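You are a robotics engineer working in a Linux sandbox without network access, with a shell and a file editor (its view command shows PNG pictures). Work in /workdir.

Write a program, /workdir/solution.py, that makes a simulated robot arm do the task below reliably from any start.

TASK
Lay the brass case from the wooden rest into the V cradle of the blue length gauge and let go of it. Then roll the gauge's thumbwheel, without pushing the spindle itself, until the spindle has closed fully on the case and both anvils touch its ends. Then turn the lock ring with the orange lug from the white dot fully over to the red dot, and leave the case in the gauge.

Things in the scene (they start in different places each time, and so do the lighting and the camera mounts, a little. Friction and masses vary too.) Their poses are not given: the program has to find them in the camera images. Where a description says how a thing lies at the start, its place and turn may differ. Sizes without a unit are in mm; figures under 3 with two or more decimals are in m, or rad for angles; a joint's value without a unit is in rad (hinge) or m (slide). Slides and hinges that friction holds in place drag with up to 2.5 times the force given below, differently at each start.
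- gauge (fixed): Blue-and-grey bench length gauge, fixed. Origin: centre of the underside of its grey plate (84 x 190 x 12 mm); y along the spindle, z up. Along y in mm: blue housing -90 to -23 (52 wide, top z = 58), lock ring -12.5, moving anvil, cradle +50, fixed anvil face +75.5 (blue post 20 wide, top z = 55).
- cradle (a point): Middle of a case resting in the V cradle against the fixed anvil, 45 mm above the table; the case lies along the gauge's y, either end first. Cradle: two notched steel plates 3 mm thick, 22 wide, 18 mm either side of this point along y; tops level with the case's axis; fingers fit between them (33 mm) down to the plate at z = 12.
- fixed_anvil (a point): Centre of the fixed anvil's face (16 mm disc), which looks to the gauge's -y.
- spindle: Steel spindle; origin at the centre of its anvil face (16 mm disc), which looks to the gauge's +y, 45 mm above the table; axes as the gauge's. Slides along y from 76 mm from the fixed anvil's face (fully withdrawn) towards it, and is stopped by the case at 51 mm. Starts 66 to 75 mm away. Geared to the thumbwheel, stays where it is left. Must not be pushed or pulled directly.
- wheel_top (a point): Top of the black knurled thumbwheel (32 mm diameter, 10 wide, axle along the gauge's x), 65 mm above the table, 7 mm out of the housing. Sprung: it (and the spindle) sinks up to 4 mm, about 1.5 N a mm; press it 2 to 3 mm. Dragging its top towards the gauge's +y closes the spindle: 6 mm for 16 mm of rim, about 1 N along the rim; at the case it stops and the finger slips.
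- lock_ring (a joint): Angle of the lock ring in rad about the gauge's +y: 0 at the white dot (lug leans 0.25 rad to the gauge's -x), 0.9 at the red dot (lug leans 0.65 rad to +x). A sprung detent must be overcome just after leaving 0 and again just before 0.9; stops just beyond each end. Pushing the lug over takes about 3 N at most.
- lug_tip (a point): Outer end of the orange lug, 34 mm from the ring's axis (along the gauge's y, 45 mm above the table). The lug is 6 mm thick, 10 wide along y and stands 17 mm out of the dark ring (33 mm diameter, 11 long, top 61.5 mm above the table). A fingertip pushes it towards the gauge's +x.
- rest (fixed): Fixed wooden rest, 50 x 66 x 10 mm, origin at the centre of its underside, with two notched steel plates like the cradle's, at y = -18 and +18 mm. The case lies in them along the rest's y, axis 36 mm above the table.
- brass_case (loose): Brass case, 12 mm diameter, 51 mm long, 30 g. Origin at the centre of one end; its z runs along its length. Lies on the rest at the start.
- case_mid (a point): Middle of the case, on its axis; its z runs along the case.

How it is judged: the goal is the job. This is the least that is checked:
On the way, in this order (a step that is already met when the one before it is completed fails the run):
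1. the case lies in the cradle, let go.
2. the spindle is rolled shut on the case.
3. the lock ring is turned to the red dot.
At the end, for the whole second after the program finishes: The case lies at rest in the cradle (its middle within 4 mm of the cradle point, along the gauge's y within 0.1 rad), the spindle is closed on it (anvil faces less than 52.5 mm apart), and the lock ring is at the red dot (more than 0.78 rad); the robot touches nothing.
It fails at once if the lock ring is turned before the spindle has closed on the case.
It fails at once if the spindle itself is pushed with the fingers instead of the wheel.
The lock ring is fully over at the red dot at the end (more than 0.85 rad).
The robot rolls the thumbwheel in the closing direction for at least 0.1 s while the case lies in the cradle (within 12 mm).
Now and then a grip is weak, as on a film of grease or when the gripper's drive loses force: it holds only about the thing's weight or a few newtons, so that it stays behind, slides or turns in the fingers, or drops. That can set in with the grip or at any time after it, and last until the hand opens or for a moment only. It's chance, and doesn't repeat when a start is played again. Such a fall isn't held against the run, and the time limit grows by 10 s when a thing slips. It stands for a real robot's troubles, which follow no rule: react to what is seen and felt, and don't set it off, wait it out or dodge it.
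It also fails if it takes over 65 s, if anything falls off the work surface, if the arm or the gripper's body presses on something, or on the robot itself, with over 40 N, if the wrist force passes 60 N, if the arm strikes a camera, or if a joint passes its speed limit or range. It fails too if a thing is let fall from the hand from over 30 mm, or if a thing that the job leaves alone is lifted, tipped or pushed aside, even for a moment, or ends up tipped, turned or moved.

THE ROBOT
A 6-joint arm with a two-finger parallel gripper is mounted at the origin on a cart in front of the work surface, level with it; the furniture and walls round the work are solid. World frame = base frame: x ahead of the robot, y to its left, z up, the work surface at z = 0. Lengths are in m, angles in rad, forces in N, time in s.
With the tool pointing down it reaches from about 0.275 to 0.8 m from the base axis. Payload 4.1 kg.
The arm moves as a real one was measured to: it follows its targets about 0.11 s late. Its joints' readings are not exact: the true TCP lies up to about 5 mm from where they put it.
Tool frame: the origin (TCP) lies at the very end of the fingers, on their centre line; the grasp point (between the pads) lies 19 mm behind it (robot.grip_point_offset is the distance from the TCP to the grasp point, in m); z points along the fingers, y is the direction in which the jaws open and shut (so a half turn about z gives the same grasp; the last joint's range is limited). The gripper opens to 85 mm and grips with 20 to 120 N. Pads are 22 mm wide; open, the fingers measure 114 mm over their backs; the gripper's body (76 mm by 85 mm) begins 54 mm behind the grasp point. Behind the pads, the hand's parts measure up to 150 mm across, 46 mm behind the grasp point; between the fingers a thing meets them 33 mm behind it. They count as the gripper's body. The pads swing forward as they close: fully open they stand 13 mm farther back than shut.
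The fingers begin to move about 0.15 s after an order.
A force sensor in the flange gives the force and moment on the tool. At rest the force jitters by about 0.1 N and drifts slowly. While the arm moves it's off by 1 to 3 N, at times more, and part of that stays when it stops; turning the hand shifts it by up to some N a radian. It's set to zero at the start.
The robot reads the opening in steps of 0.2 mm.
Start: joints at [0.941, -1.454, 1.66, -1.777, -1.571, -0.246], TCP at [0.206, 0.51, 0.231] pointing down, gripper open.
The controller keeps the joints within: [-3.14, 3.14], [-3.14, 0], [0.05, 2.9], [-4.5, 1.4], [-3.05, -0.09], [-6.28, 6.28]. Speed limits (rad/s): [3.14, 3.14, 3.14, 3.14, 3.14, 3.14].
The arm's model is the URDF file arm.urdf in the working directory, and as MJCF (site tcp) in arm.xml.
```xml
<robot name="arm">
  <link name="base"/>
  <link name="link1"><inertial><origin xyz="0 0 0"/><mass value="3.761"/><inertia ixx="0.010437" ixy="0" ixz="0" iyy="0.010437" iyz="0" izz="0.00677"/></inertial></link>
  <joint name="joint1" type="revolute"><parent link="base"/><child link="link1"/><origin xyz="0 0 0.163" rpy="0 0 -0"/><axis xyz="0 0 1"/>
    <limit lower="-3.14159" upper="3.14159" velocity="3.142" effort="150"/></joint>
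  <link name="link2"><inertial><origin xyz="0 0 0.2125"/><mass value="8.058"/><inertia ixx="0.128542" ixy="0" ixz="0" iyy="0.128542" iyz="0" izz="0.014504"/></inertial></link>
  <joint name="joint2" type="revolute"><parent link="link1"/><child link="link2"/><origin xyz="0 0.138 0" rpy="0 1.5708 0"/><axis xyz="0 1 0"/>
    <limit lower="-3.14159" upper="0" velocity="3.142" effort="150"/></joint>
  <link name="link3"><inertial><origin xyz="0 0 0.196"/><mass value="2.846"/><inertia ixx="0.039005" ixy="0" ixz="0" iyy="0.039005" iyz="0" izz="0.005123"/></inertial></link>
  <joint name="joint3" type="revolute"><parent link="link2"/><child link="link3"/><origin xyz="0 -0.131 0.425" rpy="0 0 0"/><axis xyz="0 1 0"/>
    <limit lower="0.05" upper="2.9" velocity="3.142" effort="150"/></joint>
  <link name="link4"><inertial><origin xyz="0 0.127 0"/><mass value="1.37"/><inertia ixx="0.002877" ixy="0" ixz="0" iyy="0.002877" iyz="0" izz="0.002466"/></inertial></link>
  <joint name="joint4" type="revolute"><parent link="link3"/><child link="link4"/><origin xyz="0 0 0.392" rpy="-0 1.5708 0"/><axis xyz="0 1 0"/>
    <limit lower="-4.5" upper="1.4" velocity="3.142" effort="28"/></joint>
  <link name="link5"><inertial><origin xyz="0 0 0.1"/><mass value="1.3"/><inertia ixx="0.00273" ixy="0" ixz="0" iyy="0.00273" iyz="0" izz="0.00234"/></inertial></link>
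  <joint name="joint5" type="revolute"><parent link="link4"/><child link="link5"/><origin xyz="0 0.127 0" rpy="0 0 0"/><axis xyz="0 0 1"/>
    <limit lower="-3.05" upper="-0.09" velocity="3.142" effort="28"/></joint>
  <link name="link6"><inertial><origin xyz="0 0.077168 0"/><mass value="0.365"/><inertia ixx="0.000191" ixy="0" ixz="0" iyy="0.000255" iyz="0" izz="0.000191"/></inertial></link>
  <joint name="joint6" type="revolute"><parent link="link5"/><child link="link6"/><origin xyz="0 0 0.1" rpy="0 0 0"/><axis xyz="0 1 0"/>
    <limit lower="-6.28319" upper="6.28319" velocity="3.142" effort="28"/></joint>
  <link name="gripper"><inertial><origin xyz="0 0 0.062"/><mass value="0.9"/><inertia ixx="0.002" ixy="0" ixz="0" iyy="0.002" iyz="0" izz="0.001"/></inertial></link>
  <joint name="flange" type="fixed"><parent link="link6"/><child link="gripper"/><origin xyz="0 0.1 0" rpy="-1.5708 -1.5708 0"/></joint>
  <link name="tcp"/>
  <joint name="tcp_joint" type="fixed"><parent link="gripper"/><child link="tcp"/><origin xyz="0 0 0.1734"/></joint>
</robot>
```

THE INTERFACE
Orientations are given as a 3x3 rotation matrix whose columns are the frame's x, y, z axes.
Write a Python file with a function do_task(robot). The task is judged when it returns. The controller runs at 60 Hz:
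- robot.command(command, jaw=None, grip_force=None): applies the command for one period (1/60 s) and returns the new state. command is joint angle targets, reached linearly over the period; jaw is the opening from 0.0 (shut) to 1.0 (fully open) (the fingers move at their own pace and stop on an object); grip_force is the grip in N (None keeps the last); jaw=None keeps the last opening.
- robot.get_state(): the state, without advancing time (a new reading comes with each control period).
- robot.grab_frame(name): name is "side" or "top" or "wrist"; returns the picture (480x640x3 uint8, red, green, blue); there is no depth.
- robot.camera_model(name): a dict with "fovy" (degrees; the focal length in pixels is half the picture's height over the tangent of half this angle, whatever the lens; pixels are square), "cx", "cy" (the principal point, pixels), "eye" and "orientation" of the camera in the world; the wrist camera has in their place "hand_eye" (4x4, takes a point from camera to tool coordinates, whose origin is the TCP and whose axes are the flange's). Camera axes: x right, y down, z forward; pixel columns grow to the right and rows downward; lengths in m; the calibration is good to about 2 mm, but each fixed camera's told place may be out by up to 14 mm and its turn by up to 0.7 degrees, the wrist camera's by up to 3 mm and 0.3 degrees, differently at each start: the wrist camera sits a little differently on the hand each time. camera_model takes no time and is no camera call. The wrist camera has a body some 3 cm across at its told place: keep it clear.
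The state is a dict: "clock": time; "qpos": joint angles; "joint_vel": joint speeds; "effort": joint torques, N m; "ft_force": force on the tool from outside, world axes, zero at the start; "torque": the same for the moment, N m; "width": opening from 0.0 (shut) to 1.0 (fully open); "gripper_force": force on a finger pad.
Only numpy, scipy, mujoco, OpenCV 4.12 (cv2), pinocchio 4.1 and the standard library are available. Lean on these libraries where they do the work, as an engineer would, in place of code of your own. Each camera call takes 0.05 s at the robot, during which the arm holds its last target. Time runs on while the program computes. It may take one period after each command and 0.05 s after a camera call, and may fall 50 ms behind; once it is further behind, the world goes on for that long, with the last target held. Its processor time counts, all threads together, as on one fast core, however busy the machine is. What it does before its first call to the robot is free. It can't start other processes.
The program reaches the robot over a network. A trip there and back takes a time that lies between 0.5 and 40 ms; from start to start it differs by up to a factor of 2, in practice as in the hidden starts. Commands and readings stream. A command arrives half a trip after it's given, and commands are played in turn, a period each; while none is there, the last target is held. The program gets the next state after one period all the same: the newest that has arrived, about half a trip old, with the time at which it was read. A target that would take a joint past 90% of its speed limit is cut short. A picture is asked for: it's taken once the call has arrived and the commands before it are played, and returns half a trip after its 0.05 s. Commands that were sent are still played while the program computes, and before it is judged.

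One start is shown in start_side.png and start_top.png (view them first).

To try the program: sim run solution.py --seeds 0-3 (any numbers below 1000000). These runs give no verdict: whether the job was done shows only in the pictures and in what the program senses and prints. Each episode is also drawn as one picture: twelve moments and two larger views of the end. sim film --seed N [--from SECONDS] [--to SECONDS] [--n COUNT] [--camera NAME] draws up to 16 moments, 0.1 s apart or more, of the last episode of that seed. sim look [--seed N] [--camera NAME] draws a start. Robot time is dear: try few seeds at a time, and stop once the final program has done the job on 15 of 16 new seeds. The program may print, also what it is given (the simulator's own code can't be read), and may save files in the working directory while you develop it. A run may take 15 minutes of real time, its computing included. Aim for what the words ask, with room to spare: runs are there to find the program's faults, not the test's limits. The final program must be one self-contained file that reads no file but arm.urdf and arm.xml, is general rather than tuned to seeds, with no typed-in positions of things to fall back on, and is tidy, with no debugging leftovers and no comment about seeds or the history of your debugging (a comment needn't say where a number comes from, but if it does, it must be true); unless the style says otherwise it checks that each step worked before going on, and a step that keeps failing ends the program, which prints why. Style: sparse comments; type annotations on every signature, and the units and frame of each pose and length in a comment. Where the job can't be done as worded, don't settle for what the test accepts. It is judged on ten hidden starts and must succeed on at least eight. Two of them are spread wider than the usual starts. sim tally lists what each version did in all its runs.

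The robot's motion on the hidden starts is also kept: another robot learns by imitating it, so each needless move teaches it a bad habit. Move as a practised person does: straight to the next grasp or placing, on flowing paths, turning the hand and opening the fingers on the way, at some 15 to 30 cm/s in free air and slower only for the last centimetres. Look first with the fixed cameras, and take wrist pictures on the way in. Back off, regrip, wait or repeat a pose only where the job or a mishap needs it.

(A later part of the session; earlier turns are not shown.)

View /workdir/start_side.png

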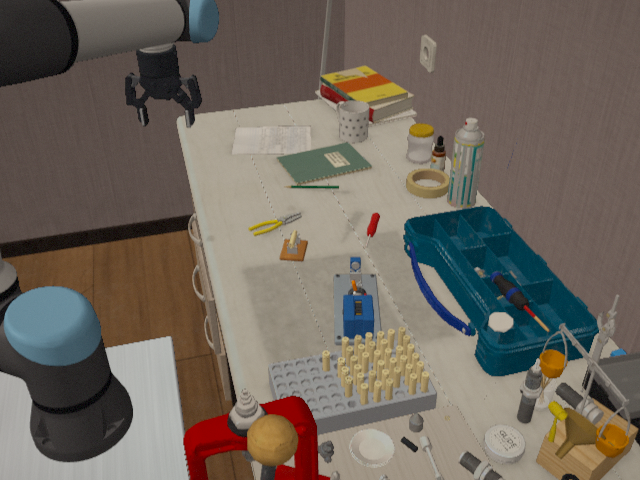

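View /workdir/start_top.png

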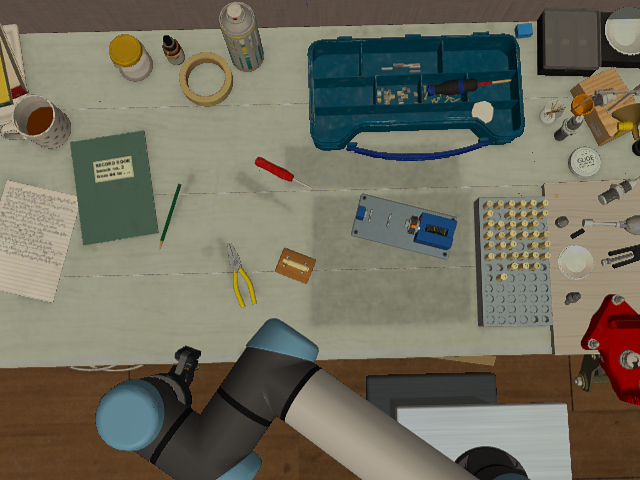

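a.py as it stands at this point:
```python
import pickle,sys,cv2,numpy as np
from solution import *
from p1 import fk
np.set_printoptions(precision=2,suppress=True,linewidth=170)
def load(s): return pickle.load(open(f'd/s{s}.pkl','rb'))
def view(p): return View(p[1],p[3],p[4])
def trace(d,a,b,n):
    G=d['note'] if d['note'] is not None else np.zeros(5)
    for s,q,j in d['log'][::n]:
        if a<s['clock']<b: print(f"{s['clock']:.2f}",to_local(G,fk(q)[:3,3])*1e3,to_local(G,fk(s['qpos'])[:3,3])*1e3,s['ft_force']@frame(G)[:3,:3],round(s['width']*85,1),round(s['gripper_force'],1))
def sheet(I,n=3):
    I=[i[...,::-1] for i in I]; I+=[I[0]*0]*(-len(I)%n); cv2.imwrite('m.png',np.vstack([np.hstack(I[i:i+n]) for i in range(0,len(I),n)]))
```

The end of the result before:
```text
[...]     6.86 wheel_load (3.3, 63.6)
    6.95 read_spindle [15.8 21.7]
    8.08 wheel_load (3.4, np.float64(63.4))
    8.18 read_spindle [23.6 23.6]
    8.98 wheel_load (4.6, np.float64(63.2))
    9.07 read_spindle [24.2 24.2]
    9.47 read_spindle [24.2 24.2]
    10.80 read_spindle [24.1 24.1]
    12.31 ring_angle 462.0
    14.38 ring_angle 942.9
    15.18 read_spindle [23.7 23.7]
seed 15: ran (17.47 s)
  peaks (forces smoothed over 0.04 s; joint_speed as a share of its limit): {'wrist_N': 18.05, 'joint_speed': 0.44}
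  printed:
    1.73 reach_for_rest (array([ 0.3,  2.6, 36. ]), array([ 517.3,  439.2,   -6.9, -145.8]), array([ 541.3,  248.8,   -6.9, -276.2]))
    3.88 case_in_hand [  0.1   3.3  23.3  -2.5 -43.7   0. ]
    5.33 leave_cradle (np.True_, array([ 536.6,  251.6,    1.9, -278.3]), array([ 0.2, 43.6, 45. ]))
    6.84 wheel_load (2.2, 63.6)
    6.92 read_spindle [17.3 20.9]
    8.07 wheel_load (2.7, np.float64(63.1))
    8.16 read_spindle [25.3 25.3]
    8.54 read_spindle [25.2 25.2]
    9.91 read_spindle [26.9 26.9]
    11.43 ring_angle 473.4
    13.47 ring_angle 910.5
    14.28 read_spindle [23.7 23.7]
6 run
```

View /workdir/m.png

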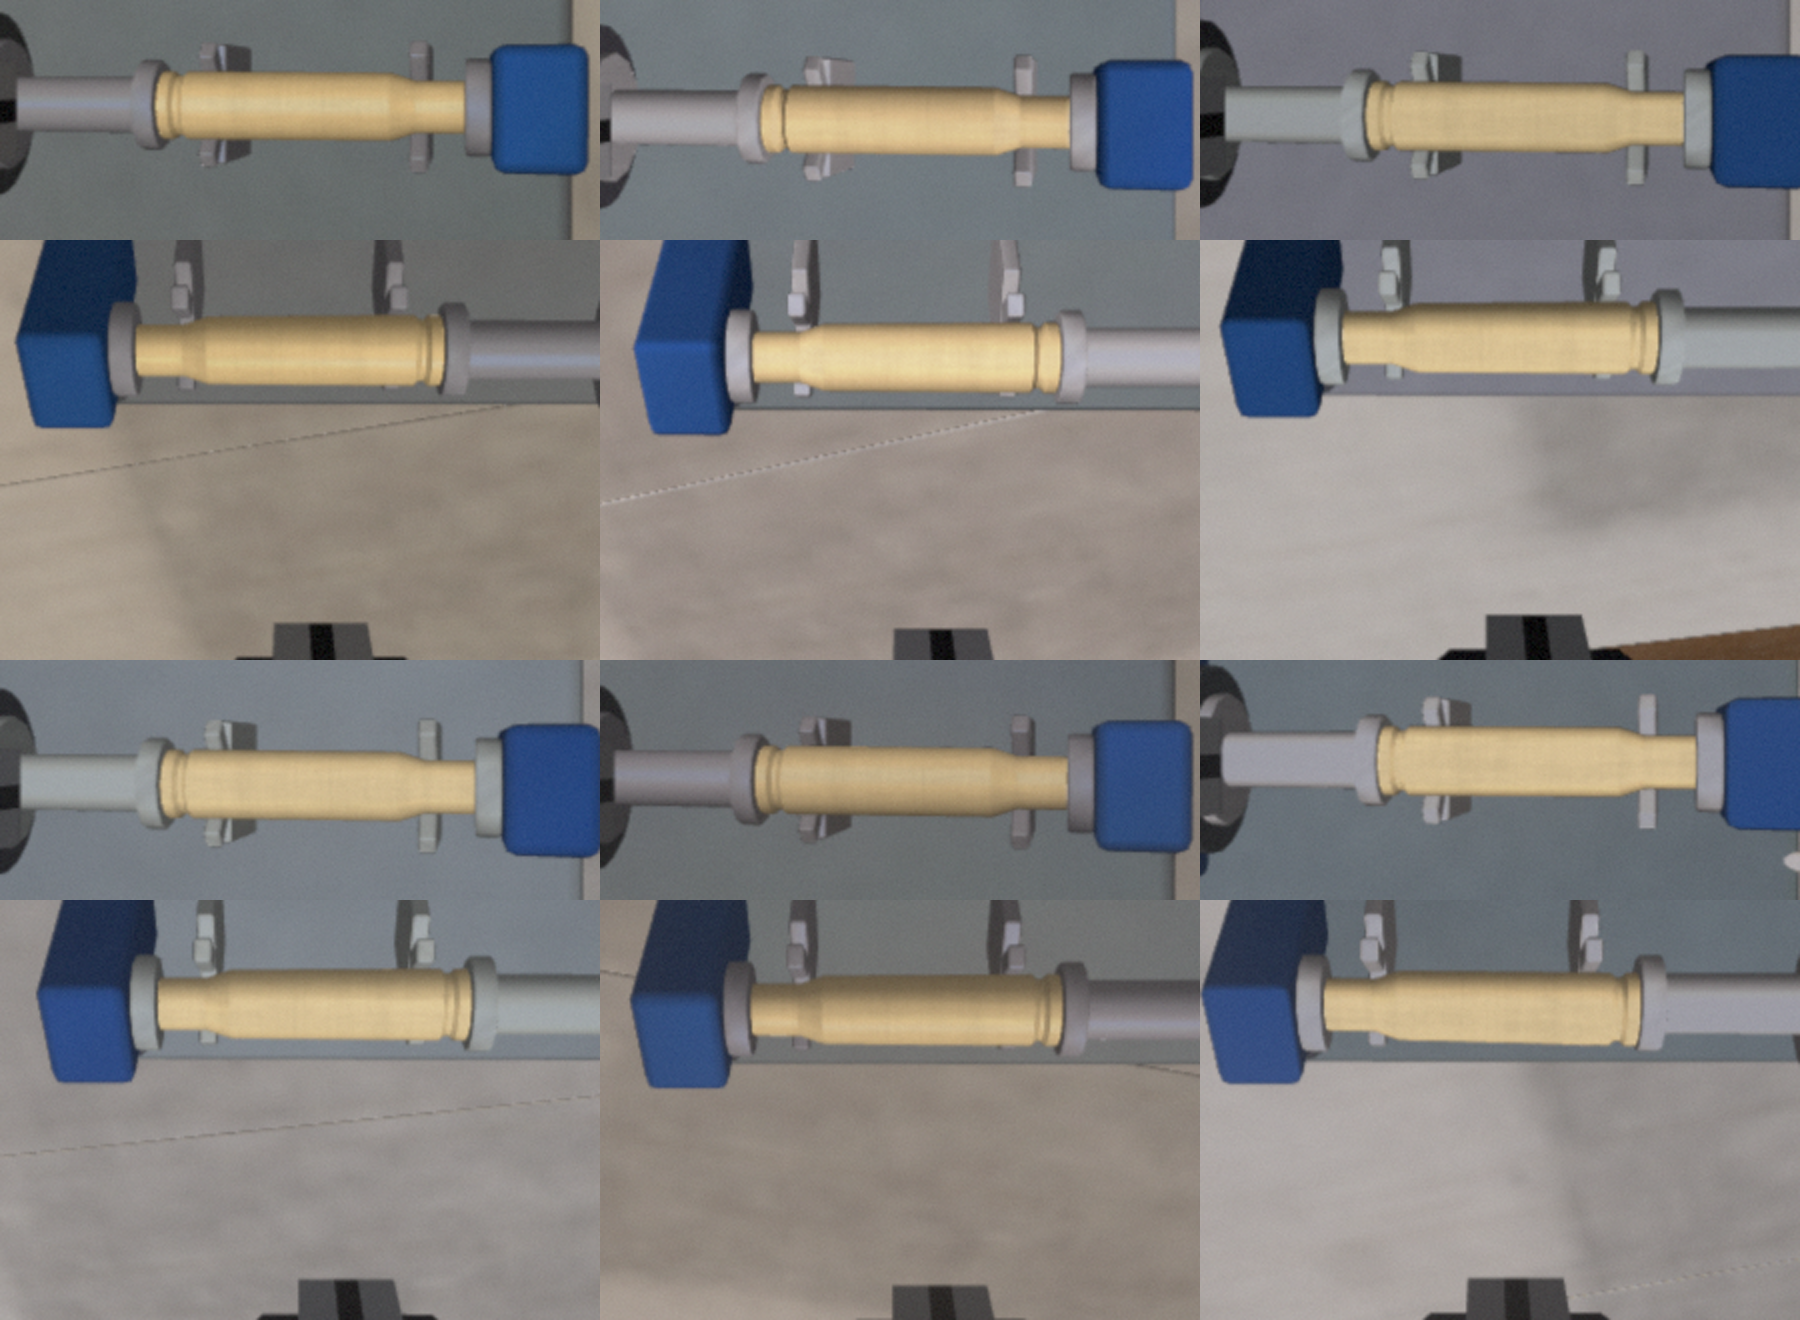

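```bash
cd /workdir; python -c "
from a import *
D=[load(i) for i in (10,11,15)];trace(D[0],11.4,12.2,2);print();trace(D[0],12.9,14.1,3)
for d in D: print(d['pics'][1][3],(d['pics'][1][4][:3,3]),[p[2] for p in d['pics']][:5])
import types
for i in range(10,16):
    p=load(i)['pics'][1]
    arm=types.SimpleNamespace(robot=types.SimpleNamespace(grab_frame=lambda n:p[1],camera_model=lambda n:p[3]),mount=TOOL_IN_HAND@p[3]['hand_eye'],opening=lambda:.085)
    m=arm.mount.copy();calibrate_mount(arm);print((arm.mount-m)[:3,3]*1000)
sheet([p[1] for d in D for p in d['pics'][2:5]])"
```

View /workdir/m.png

```text
11.42 [-26.15 -14.82  72.59] [-25.77 -28.98  72.55] [-0.64 -1.15 -0.07] 0.0 0.0
11.45 [-24.7  -13.36  72.41] [-26.28 -25.57  72.67] [ 0.11 -0.63 -1.07] 0.0 0.0
11.48 [-22.66 -12.63  72.15] [-26.49 -22.2   72.72] [-0.13 -0.7  -0.28] 0.0 0.0
11.52 [-20.86 -12.5   71.93] [-26.31 -19.19  72.71] [-0.56 -0.3  -0.54] 0.0 0.0
11.55 [-19.21 -12.5   71.72] [-25.61 -16.79  72.63] [-0.63  1.   -0.35] 0.0 0.0
11.58 [-17.56 -12.5   71.51] [-24.46 -15.    72.49] [ 0.22 -0.25  0.04] 0.0 0.0
11.62 [-15.9 -12.5  71.3] [-23.04 -13.89  72.29] [ 0.33 -0.86 -0.31] 0.0 0.0
11.65 [-14.25 -12.5   71.1 ] [-21.5  -13.25  72.07] [-0.09 -0.43 -0.39] 0.0 0.0
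11.68 [-12.6  -12.5   70.89] [-19.85 -12.91  71.85] [-0.49 -0.78 -0.47] 0.0 0.0
11.72 [-10.94 -12.5   70.68] [-18.27 -12.72  71.61] [-0.41 -0.48 -0.35] 0.0 0.0
11.75 [ -9.29 -12.5   70.47] [-16.65 -12.6   71.39] [-4.7  -1.6   7.35] -0.0 4.5
11.78 [ -7.63 -12.5   70.26] [-14.74 -12.49  71.53] [-5.07 -3.1  17.28] -0.0 8.9
11.82 [ -7.63 -12.5   70.26] [-12.7  -12.43  71.75] [-3.92 -4.25 19.01] -0.0 10.0
11.85 [ -7.63 -12.5   70.26] [-10.74 -12.42  71.87] [-3.18 -5.71 20.98] -0.0 10.6
11.88 [ -7.63 -12.5   70.26] [ -9.   -12.39  71.91] [-1.06 -5.01 20.76] -0.0 10.5
11.92 [ -7.63 -12.5   70.26] [ -7.74 -12.41  72.  ] [-0.41 -4.89 20.61] -0.0 10.4
11.95 [ -7.54 -12.5   70.34] [ -7.   -12.4   71.99] [ 0.16 -4.67 21.21] 0.0 11.1
11.98 [ -6.77 -12.5   70.99] [ -6.59 -12.41  71.95] [-0.08 -4.66 21.09] 0.0 11.5
12.02 [ -5.24 -12.5   72.28] [ -6.36 -12.42  71.94] [-0.06 -4.15 21.03] 0.0 11.7
12.05 [ -3.38 -12.53  73.89] [ -6.19 -12.42  71.99] [-0.26 -4.53 19.48] 0.0 11.3
12.08 [ -2.08 -13.13  75.67] [ -5.96 -12.42  72.16] [-0.62 -3.81 14.79] 0.0 9.7
12.12 [ -1.27 -14.64  78.09] [ -5.52 -12.47  72.47] [-0.91 -2.34  6.28] -0.0 6.9
12.15 [ -1.1  -17.18  81.16] [ -4.93 -12.59  72.92] [-0.82 -0.06 -1.61] -0.0 1.1
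12.18 [ -1.55 -20.49  84.59] [ -4.08 -12.87  73.85] [-0.72 -0.02 -2.11] -0.0 0.4

12.91 [-27.   -20.36  72.7 ] [-24.72 -31.86  74.54] [ 0.75 -1.5  -0.06] 0.0 0.0
12.96 [-26.59 -15.76  72.65] [-26.05 -29.26  73.41] [ 0.45 -1.39  0.06] 0.0 0.0
13.01 [-24.62 -13.31  72.41] [-26.6  -25.    72.99] [ 0.32 -0.42 -0.86] 0.0 0.0
13.06 [-21.64 -12.52  72.06] [-26.55 -20.35  72.85] [-0.15  0.41 -0.37] 0.0 0.0
13.11 [-19.13 -12.5   71.76] [-25.65 -16.62  72.67] [-0.57 -0.03 -0.18] 0.0 0.0
13.16 [-16.65 -12.5   71.46] [-23.74 -14.32  72.4 ] [-0.49  0.21 -0.26] 0.0 0.0
13.21 [-14.17 -12.5   71.16] [-21.43 -13.23  72.08] [-0.52 -0.33 -0.02] 0.0 0.0
13.26 [-11.69 -12.5   70.86] [-18.99 -12.79  71.77] [ 0.41  0.07 -0.75] 0.0 0.0
13.31 [ -9.21 -12.5   70.56] [-16.55 -12.58  71.45] [ 0.13 -0.41 -0.16] 0.0 0.0
13.36 [ -6.72 -12.5   70.26] [-14.07 -12.53  71.14] [-0.14 -0.42 -0.47] 0.0 0.0
13.41 [ -4.24 -12.5   69.97] [-11.58 -12.51  70.86] [ 0.03 -0.57  0.05] 0.0 0.0
13.46 [ -1.76 -12.5   69.67] [ -9.09 -12.49  70.55] [ 0.35 -0.74 -0.17] 0.0 0.0
13.51 [  0.72 -12.5   69.37] [ -6.62 -12.48  70.24] [-0.51 -0.52  0.32] -0.0 0.3
13.56 [  3.03 -12.5   69.11] [ -4.22 -12.48  69.92] [-1.67 -0.46 -0.05] -0.0 0.9
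13.61 [  5.02 -12.5   68.91] [ -1.84 -12.5   69.54] [-2.21 -0.8  -1.42] -0.0 0.8
13.66 [  6.66 -12.5   68.77] [  0.5  -12.52  69.2 ] [-1.59 -0.52 -0.89] -0.0 0.6
13.71 [  7.96 -12.5   68.7 ] [  2.72 -12.51  68.95] [-1.15 -0.64 -0.7 ] -0.0 0.4
13.76 [  8.98 -12.5   68.7 ] [  4.74 -12.5   68.86] [-1.19 -0.75 -0.44] -0.0 0.4
13.81 [  9.98 -12.5   68.7 ] [  6.38 -12.51  68.76] [-0.73 -0.95 -0.7 ] -0.0 0.3
13.86 [ 10.3 -12.5  68.7] [  7.69 -12.5   68.67] [-1.   -0.86 -0.85] -0.0 0.4
13.91 [ 10.3 -12.5  68.7] [  8.78 -12.5   68.63] [-0.8  -0.35  0.26] -0.0 0.7
13.96 [ 10.3 -12.5  68.7] [  9.25 -12.51  68.44] [-7.09 -0.84  1.65] -0.0 3.4
14.01 [ 10.19 -12.5   68.79] [  9.4  -12.47  68.35] [-9.1  -1.46  3.42] -0.0 4.6
14.06 [  8.72 -12.5   69.93] [  9.47 -12.47  68.34] [-9.47 -1.71  3.75] -0.0 5.0
{'fovy': 48.17939067677184, 'cx': 314.66683676204866, 'cy': 240.7983851553872, 'hand_eye': array([[ 0.  , -0.96, -0.28,  0.07],
       [ 1.  ,  0.  ,  0.  , -0.01],
       [-0.  , -0.28,  0.96, -0.14],
       [ 0.  ,  0.  ,  0.  ,  1.  ]])} [-0.01  0.07  0.14] [0.075, 0.1583, 1.5, 3.7833, 5.45]
{'fovy': 48.17939067677184, 'cx': 314.66683676204866, 'cy': 240.7983851553872, 'hand_eye': array([[ 0.  , -0.96, -0.28,  0.07],
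       [ 1.  ,  0.  ,  0.  , -0.01],
       [-0.  , -0.28,  0.96, -0.14],
       [ 0.  ,  0.  ,  0.  ,  1.  ]])} [-0.01  0.07  0.14] [0.0667, 0.1417, 1.45, 3.7917, 5.4333]
{'fovy': 48.17939067677184, 'cx': 314.66683676204866, 'cy': 240.7983851553872, 'hand_eye': array([[ 0.  , -0.96, -0.28,  0.07],
       [ 1.  ,  0.  ,  0.  , -0.01],
       [-0.  , -0.28,  0.96, -0.14],
       [ 0.  ,  0.  ,  0.  ,  1.  ]])} [-0.01  0.07  0.14] [0.0667, 0.1417, 1.725, 3.875, 5.325]
[ 1.87  1.96 -0.56]
[-0.88  2.48 -1.06]
[ 0.22 -0.8  -3.74]
[-1.5   0.3  -3.28]
[-0.67  1.46 -2.36]
[ 2.68 -0.28 -3.7 ]
```

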